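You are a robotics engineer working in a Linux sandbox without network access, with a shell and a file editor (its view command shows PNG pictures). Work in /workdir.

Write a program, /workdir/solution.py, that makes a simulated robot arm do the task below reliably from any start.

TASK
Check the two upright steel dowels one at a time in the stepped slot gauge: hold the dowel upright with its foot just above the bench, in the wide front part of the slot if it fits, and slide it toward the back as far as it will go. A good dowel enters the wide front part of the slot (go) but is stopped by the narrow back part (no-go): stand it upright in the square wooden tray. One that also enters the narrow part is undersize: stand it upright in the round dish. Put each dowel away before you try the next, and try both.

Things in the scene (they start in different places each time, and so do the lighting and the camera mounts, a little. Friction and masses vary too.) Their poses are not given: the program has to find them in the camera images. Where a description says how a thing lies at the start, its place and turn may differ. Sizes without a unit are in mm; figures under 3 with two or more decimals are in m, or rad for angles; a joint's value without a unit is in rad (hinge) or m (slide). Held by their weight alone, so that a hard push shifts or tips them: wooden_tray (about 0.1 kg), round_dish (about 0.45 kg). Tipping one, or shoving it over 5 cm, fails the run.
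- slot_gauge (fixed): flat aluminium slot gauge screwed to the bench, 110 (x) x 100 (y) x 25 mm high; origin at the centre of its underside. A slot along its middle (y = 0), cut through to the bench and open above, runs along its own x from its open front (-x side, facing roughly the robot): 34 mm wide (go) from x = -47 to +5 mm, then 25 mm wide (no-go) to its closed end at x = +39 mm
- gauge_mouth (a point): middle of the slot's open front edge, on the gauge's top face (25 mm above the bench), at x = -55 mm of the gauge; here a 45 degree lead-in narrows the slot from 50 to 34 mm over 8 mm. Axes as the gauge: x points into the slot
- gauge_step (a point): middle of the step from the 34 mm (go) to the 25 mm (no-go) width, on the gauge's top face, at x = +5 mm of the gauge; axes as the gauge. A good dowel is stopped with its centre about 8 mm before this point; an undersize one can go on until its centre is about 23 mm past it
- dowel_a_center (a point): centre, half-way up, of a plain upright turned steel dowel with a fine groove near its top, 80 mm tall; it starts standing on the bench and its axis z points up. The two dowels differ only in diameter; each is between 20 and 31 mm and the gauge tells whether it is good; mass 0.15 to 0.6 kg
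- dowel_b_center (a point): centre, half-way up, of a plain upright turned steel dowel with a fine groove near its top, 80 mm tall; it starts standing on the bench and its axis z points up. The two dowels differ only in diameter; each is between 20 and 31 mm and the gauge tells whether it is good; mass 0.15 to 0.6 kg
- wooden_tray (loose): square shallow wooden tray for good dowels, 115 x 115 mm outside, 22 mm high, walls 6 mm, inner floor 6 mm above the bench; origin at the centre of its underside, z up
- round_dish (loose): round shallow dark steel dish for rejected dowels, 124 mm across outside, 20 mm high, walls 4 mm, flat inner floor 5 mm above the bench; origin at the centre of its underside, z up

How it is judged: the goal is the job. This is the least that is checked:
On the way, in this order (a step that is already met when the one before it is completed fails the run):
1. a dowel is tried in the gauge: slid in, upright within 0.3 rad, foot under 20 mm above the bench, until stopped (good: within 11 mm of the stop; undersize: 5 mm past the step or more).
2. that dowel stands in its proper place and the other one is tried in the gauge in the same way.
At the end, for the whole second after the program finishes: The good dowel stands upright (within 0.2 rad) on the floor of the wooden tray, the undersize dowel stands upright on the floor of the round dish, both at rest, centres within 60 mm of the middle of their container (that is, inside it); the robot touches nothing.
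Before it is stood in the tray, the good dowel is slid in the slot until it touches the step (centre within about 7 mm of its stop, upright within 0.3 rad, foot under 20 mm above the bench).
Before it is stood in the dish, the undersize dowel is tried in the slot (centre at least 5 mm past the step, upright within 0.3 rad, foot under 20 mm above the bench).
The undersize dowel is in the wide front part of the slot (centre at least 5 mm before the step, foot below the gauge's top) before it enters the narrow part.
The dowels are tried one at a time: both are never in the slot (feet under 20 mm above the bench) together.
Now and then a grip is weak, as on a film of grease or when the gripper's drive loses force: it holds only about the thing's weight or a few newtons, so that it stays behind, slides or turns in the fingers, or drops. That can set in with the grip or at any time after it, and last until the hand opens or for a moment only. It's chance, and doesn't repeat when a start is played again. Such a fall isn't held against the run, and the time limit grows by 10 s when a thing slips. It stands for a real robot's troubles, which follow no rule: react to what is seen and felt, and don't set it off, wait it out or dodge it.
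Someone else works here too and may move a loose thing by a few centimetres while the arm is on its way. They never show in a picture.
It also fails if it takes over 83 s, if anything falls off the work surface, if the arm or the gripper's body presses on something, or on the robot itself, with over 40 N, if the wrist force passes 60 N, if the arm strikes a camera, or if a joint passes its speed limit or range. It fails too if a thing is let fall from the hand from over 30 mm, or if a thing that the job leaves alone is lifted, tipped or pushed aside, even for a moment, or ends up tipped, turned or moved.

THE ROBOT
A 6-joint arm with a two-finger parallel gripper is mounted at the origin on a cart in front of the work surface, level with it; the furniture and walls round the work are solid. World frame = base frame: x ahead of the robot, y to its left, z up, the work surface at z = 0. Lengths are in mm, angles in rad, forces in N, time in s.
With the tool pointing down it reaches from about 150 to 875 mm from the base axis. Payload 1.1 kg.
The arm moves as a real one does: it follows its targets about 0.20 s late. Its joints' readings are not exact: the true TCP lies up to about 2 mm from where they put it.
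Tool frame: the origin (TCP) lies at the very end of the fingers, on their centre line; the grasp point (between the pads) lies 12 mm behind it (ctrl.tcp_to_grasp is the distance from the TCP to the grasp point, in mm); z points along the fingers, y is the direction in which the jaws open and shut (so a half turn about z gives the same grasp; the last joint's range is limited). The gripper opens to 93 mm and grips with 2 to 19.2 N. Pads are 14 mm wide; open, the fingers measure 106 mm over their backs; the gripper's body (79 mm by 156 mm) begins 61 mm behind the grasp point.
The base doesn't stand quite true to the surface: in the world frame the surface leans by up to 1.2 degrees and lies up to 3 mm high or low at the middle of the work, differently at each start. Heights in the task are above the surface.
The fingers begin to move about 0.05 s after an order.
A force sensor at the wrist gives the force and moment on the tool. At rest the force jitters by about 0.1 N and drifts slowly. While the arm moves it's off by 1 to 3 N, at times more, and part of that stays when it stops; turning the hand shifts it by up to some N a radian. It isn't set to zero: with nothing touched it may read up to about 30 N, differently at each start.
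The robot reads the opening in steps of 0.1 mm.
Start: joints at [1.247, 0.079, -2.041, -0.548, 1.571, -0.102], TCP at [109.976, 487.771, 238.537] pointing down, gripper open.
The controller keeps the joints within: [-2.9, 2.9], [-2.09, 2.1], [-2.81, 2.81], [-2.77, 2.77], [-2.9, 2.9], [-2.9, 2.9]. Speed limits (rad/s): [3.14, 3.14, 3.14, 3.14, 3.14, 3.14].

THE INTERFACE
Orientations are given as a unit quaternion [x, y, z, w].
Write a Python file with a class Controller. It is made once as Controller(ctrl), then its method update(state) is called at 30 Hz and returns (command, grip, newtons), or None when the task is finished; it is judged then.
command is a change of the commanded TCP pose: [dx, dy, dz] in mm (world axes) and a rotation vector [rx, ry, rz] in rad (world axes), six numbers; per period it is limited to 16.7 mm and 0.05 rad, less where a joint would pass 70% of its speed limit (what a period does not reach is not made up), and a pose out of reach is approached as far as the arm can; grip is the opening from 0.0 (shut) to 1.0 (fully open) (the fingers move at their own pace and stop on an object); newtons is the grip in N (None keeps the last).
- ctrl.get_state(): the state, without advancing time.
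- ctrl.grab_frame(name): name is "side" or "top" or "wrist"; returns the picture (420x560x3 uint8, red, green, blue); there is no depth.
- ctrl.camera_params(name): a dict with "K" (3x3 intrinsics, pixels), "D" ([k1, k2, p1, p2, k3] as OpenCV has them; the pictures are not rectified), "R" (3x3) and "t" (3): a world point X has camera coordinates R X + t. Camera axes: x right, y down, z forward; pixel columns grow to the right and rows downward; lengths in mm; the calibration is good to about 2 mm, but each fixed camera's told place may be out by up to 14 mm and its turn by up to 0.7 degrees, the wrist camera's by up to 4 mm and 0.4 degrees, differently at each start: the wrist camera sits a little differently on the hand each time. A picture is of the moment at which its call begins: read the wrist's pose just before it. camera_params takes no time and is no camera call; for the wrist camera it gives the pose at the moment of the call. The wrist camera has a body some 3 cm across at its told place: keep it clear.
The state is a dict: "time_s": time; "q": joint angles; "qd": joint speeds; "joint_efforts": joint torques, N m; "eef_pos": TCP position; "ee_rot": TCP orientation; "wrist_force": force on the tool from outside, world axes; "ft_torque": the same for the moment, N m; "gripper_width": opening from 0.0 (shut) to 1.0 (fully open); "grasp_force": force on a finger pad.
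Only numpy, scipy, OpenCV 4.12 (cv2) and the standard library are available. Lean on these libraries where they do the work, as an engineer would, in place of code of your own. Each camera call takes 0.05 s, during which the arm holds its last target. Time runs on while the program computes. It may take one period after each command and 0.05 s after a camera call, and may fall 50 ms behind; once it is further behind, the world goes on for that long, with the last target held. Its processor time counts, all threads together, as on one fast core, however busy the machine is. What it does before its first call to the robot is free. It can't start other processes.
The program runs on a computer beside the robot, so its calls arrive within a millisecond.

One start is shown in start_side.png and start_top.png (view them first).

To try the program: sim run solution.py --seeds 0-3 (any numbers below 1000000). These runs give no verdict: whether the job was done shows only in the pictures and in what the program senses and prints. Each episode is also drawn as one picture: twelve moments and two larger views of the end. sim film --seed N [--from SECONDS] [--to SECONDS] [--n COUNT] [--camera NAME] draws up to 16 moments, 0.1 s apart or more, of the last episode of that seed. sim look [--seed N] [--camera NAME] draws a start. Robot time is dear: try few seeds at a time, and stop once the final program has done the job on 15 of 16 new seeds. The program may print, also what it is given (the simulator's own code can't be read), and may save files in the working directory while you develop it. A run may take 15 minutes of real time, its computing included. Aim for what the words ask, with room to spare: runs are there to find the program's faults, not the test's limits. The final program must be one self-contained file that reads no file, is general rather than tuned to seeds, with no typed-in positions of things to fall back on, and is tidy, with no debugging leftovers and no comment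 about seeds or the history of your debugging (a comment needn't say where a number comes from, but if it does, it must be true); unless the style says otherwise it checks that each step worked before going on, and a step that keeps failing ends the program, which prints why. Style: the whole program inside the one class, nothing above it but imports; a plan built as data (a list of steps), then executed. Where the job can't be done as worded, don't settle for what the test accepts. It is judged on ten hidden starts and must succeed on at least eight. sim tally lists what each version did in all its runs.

View /workdir/start_side.png

View /workdir/start_top.png

```bash
cd /workdir; ls -la; sim --help; nproc; python3 -c "import cv2,scipy;print(cv2.__version__,scipy.__version__)"
```

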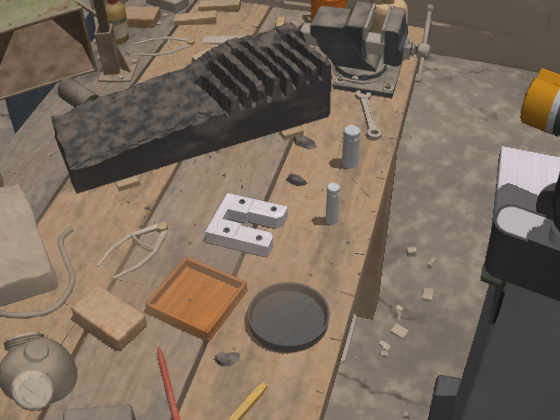

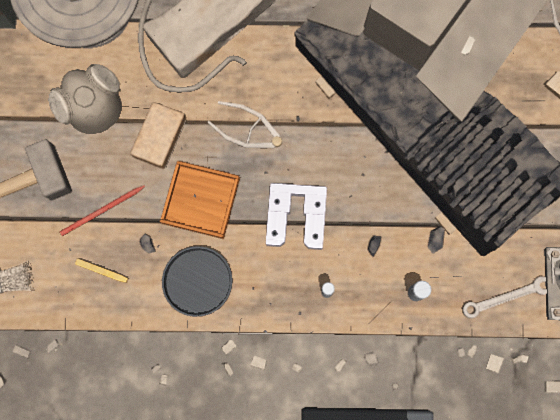

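```text
total 744
drwxr-xr-x  3 agent agent   4096 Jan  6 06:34 .
drwxr-xr-x 23 root  root    4096 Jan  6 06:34 ..
drwxr-xr-x  2 agent agent   4096 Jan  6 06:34 pics
-rw-r--r--  1 agent agent 323040 Jan  1  1970 start_side.png
-rw-r--r--  1 agent agent 422927 Jan  1  1970 start_top.png
usage: sim [-h] {run,look,film,tally} ...

positional arguments:
  {run,look,film,tally}

options:
  -h, --help            show this help message and exit
4
4.12.0 1.16.1
```

```bash
cd /workdir; sim look --help; sim run --help; sim film --help; for s in 0 1 2 3 4 5; do sim look --seed $s --camera top; done; sim look --seed 0 --camera wrist; ls pics
```

```text
usage: sim look [-h] [--seed SEED] [--camera CAMERA]

options:
  -h, --help       show this help message and exit
  --seed SEED
  --camera CAMERA
usage: sim run [-h] [--seeds SEEDS] [--film] program

positional arguments:
  program

options:
  -h, --help     show this help message and exit
  --seeds SEEDS
  --film
usage: sim film [-h] [--seed SEED] [--from START] [--to STOP] [--n N]
                [--camera CAMERA]

options:
  -h, --help       show this help message and exit
  --seed SEED
  --from START
  --to STOP
  --n N
  --camera CAMERA
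picture: /workdir/pics/look_1.png
picture: /workdir/pics/look_2.png
picture: /workdir/pics/look_3.png
picture: /workdir/pics/look_4.png
picture: /workdir/pics/look_5.png
picture: /workdir/pics/look_6.png
picture: /workdir/pics/look_7.png
look_1.png
look_2.png
look_3.png
look_4.png
look_5.png
look_6.png
look_7.png
```

```bash
cd /workdir; python3 -c "
import cv2,numpy as np
I=[cv2.imread(f'pics/look_{i}.png') for i in range(1,8)]
print([i.shape for i in I])
I=[cv2.resize(i,(560,420)) for i in I]
cv2.imwrite('m.png',np.vstack([np.hstack(I[:3]),np.hstack(I[3:6])]))"
```

View /workdir/m.png

View /workdir/pics/look_7.png

```text
[(420, 560, 3), (420, 560, 3), (420, 560, 3), (420, 560, 3), (420, 560, 3), (420, 560, 3), (420, 560, 3)]
```

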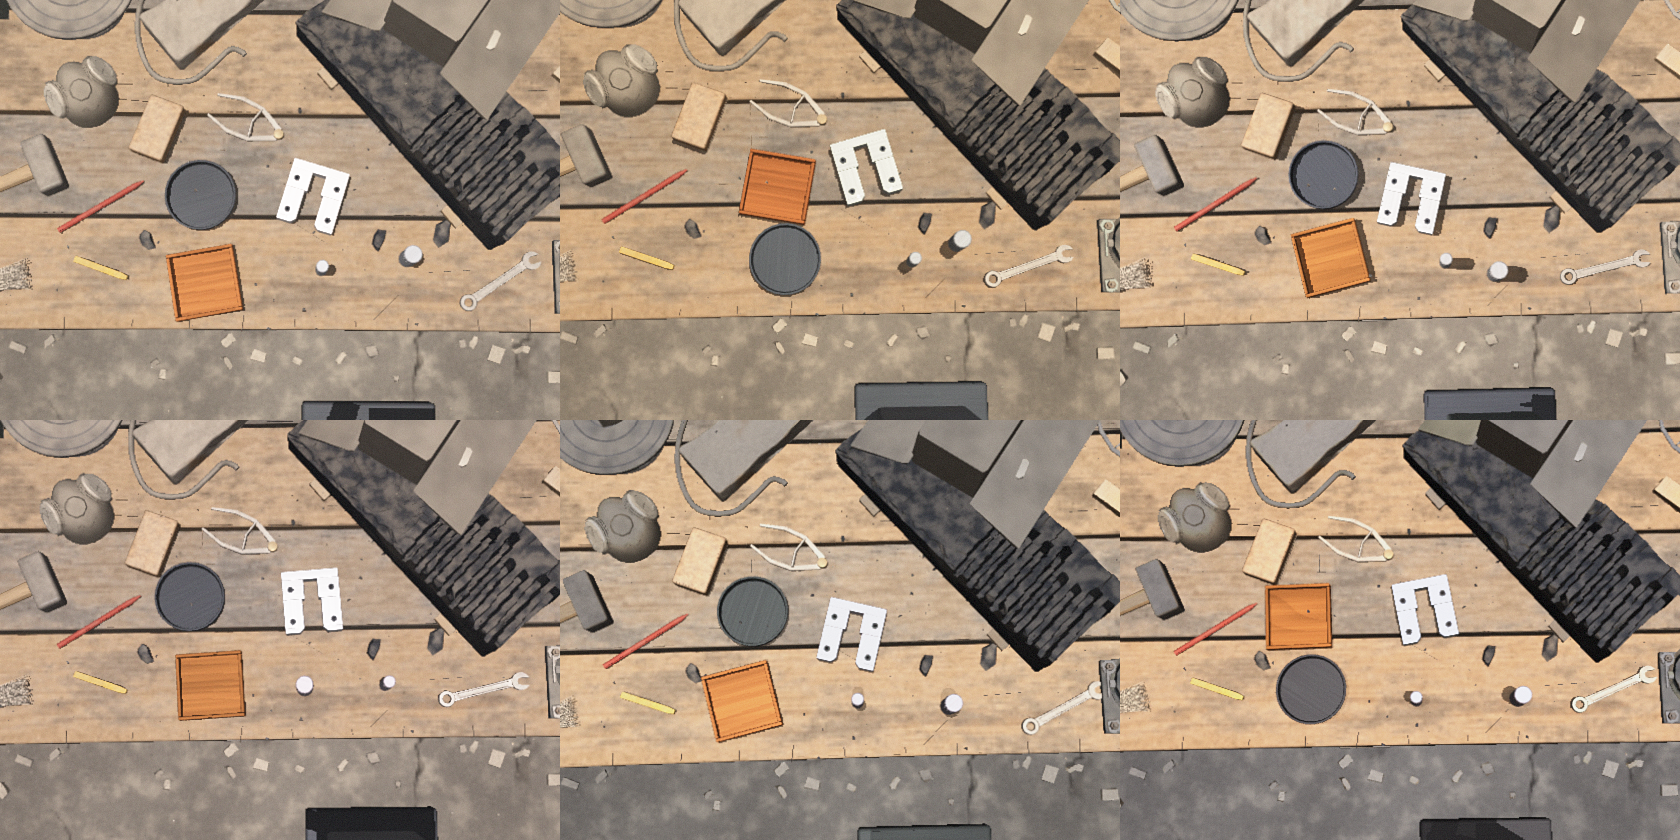

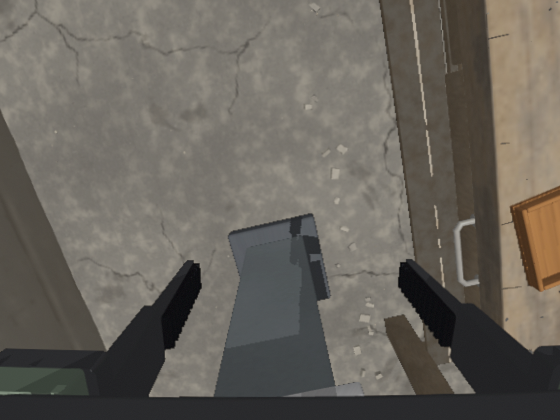

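```bash
cd /workdir; mkdir -p d; cat > probe.py <<'E'
import numpy as np, cv2, pickle
from scipy.spatial.transform import Rotation as Rot
class Controller:
    def __init__(s,c):
        s.c=c
        np.set_printoptions(precision=3,suppress=True)
        st=c.get_state(); print(st, c.tcp_to_grasp, [a for a in dir(c) if a[0]!='_'])
        print(Rot.from_quat(st['ee_rot']).as_matrix())
        for n in ['side','top','wrist']:
            p=c.camera_params(n); print(n,p,'pos',-np.array(p['R']).T@p['t'])
        Re=Rot.from_quat(st['ee_rot']).as_matrix()
        print('cam in tool',Re.T@(-np.array(p['R']).T@p['t']-st['eef_pos']),Re.T@np.array(p['R']).T)
    def update(s,st): return None
E
sim run probe.py --seeds 0
```

```text
seed 0: ran (1.3 s)
  peaks (forces smoothed over 0.04 s; joint_speed as a share of its limit): {'wrist_N': 0.04, 'joint_speed': 0.0}
  printed:
    {'time_s': 0.0, 'q': array([ 1.247,  0.079, -2.042, -0.548,  1.571, -0.102]), 'qd': array([ 0.001, -0.004, -0.001, -0.001, -0.001, -0.   ]), 'joint_efforts': array([  0.001, -12.484,   8.447,  -1.668,  -0.006,   0.008]), 'eef_pos': array([109.781, 487.167, 237.787]), 'ee_rot': array([ 0.781,  0.625, -0.001,  0.001]), 'wrist_force': array([  7.788,  15.26 , -25.579]), 'ft_torque': array([ 0.405, -0.485, -0.166]), 'grasp_force': 0.0, 'gripper_width': 1.0003221649484537} 11.5 ['IKError', 'camera_params', 'get_state', 'grab_frame', 'tcp_to_grasp']
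    [[ 0.22   0.976 -0.001]
     [ 0.976 -0.22  -0.002]
     [-0.002 -0.    -1.   ]]
    side {'K': array([[795.321,   0.   , 278.452],
           [  0.   , 795.321, 210.653],
           [  0.   ,   0.   ,   1.   ]]), 'D': array([-0.354,  0.   ,  0.   ,  0.   ,  0.   ]), 'R': array([[-0.965, -0.263, -0.008],
           [-0.174,  0.658, -0.733],
           [ 0.198, -0.705, -0.681]]), 't': array([ 530.111,   19.715, 1373.879])} pos [ 242.626 1095.845  953.523]
    top {'K': array([[780.146,   0.   , 300.832],
           [  0.   , 780.146, 225.312],
           [  0.   ,   0.   ,   1.   ]]), 'D': array([0.103, 0.   , 0.   , 0.   , 0.   ]), 'R': array([[-0.003, -1.   , -0.01 ],
           [-0.99 ,  0.004, -0.139],
           [ 0.139,  0.009, -0.99 ]]), 't': array([ 187.469,  534.073, 1300.236])} pos [ 348.231  173.242 1363.714]
    wrist {'K': array([[327.205,   0.   , 278.106],
           [  0.   , 327.205, 208.715],
           [  0.   ,   0.   ,   1.   ]]), 'D': array([-0.037,  0.   ,  0.   ,  0.   ,  0.   ]), 'R': array([[ 0.976, -0.219, -0.001],
           [-0.211, -0.943,  0.259],
           [-0.057, -0.252, -0.966]]), 't': array([  8.492, 448.232, 514.535])} pos [116.063 554.039 381.183]
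    cam in tool [  66.317   -8.613 -143.533] [[ 0.001 -0.967 -0.256]
     [ 1.     0.001 -0.   ]
     [ 0.001 -0.256  0.967]]
1 run
```

```bash
cd /workdir; cat > probe.py <<'E'
import numpy as np, cv2, pickle, time
from scipy.spatial.transform import Rotation as Rot
class Controller:
    def __init__(s,c):
        s.c=c
        np.set_printoptions(precision=3,suppress=True,linewidth=200)
        s.st=c.get_state(); s.p=np.array(s.st['eef_pos']); s.R=Rot.from_quat(s.st['ee_rot'])
        s.g=s.run(); s.shots=[]; s.log=[]; s.grip=1.
    def shot(s,n):
        st=s.c.get_state(); p=s.c.camera_params(n); s.shots.append((n,st,p,s.c.grab_frame(n)))
    def move(s,p,yaw,T):
        R=Rot.from_euler('z',yaw)*Rot.from_euler('x',np.pi); p=np.array(p,float)
        dp=p-s.p; dr=(R*s.R.inv()).as_rotvec(); n=int(T*30); u=np.linspace(0,1,n+1); f=np.diff(u**3*(10-15*u+6*u*u))
        for k in f:
            s.p=s.p+dp*k; yield np.r_[dp*k,dr*k]
        s.R=R
        for i in range(18): yield np.zeros(6)
        print(s.st['time_s'],p,s.st['eef_pos']-p,(Rot.from_quat(s.st['ee_rot'])*R.inv()).as_rotvec(),s.st['q'],s.st['wrist_force'])
    def run(s):
        s.shot('top'); s.shot('side')
        for p,y,T in [((450,330,200),0.3,2),((480,160,200),0,1.2),((570,160,100),0,1),((570,160,100),1.2,1.5),((570,160,100),-1.2,2),((450,60,140),0,1.5)]:
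            yield from s.move(p,y,T); s.shot('wrist')
        s.shot('top'); s.shot('side')
        s.grip=0.3
        for i in range(30): yield np.zeros(6)
        s.shot('wrist')
        pickle.dump((s.shots,s.log),open('d/p_%d.pkl'%(abs(s.shots[0][2]['t'][0])*1000),'wb'))
    def update(s,st):
        s.st=st; s.log.append((st,s.p.copy()))
        c=next(s.g,None)
        return None if c is None else (c,s.grip,19.)
E
sim run probe.py --seeds 0-2; ls d; python3 -c "
import cv2,numpy as np,pickle,glob
S,L=pickle.load(open(sorted(glob.glob('d/p_*'))[0],'rb'))
I=[s[3][...,::-1] for s in S[2:]]
cv2.imwrite('m.png',np.vstack([np.hstack(I[i:i+3]) for i in (0,3,6)]))"
```

View /workdir/m.png

```text
seed 0: ran (15.65 s)
  peaks (forces smoothed over 0.04 s; joint_speed as a share of its limit): {'wrist_N': 0.51, 'joint_speed': 0.52}
  printed:
    2.7 [450. 330. 200.] [0.102 0.741 0.825] [ 0.001 -0.002  0.   ] [ 0.542  0.271 -1.928 -0.631  1.57   0.242] [ 12.981  10.918 -25.802]
    4.55 [480. 160. 200.] [0.153 0.759 0.721] [-0.    -0.002  0.   ] [ 0.222  0.155 -2.077 -0.663  1.57   0.222] [ 13.538   8.929 -25.7  ]
    6.2 [570. 160. 100.] [0.181 0.64  1.043] [-0.    -0.003  0.   ] [ 0.188  0.521 -1.904 -0.856  1.57   0.188] [ 13.42    8.787 -25.579]
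    8.35 [570. 160. 100.] [0.204 0.621 0.768] [ 0.002 -0.001 -0.   ] [ 0.188  0.521 -1.904 -0.855  1.573 -1.012] [  8.709  14.997 -25.38 ]
    11.0 [570. 160. 100.] [0.19  0.504 0.647] [-0.002 -0.001  0.42 ] [ 0.189  0.521 -1.903 -0.855  1.569  0.969] [ 11.673   3.786 -25.712]
    13.15 [450.  60. 140.] [0.245 0.698 0.678] [ 0.    -0.002  0.42 ] [ 0.021  0.168 -2.285 -0.885  1.571 -0.399] [ 12.98   11.506 -25.57 ]
seed 1: ran (15.65 s)
  peaks (forces smoothed over 0.04 s; joint_speed as a share of its limit): {'wrist_N': 0.48, 'joint_speed': 0.52}
  printed:
    2.7 [450. 330. 200.] [-0.007  0.298  0.511] [ 0.    -0.002  0.   ] [ 0.542  0.271 -1.929 -0.631  1.57   0.241] [ -2.365 -14.743  -6.58 ]
    4.55 [480. 160. 200.] [0.024 0.341 0.396] [-0.    -0.001  0.   ] [ 0.222  0.155 -2.078 -0.663  1.57   0.221] [ -3.391 -14.02   -6.655]
    6.2 [570. 160. 100.] [0.045 0.239 0.718] [-0.    -0.002  0.   ] [ 0.188  0.521 -1.905 -0.856  1.57   0.188] [ -3.637 -13.991  -6.47 ]
    8.35 [570. 160. 100.] [0.137 0.193 0.484] [ 0.001 -0.001 -0.   ] [ 0.187  0.521 -1.904 -0.856  1.572 -1.013] [  1.818 -14.739  -6.473]
    11.0 [570. 160. 100.] [ 0.241 -0.227  0.526] [-0.001 -0.001  0.419] [ 0.187  0.521 -1.904 -0.855  1.57   0.968] [ -4.98  -11.079  -6.518]
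    13.15 [450.  60. 140.] [0.122 0.255 0.345] [ 0.    -0.001  0.42 ] [ 0.02   0.169 -2.286 -0.885  1.571 -0.399] [ -1.75  -14.977  -6.525]
seed 2: ran (15.65 s)
  peaks (forces smoothed over 0.04 s; joint_speed as a share of its limit): {'wrist_N': 0.51, 'joint_speed': 0.52}; upsets: ['dowel_a was moved 19 mm at 5.0 s']
  printed:
    2.7 [450. 330. 200.] [-0.003  0.299  0.312] [ 0.    -0.001  0.   ] [ 0.542  0.272 -1.929 -0.631  1.57   0.241] [ -2.16   -6.68  -21.839]
    4.55 [480. 160. 200.] [0.039 0.337 0.206] [-0.    -0.001  0.   ] [ 0.221  0.155 -2.078 -0.663  1.57   0.221] [ -2.308  -6.463 -21.802]
    6.2 [570. 160. 100.] [0.046 0.241 0.52 ] [ 0.    -0.001  0.   ] [ 0.188  0.521 -1.904 -0.856  1.571  0.188] [ -2.433  -6.457 -21.89 ]
    8.35 [570. 160. 100.] [0.159 0.187 0.325] [ 0.001 -0.001 -0.   ] [ 0.187  0.522 -1.904 -0.856  1.572 -1.013] [ -0.684  -5.921 -21.808]
    11.0 [570. 160. 100.] [ 0.119 -0.162  0.235] [-0.001 -0.     0.419] [ 0.187  0.522 -1.904 -0.855  1.57   0.968] [ -3.49   -5.825 -21.93 ]
    13.15 [450.  60. 140.] [0.13  0.252 0.162] [ 0.    -0.001  0.42 ] [ 0.02   0.169 -2.286 -0.885  1.571 -0.399] [ -1.65   -6.62  -21.884]
seed 0 drawn, picture: /workdir/pics/film_4_0.png
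seed 1 drawn, picture: /workdir/pics/film_4_1.png
seed 2 drawn, picture: /workdir/pics/film_4_2.png
3 run
p_187469.pkl
p_188185.pkl
p_191759.pkl
```

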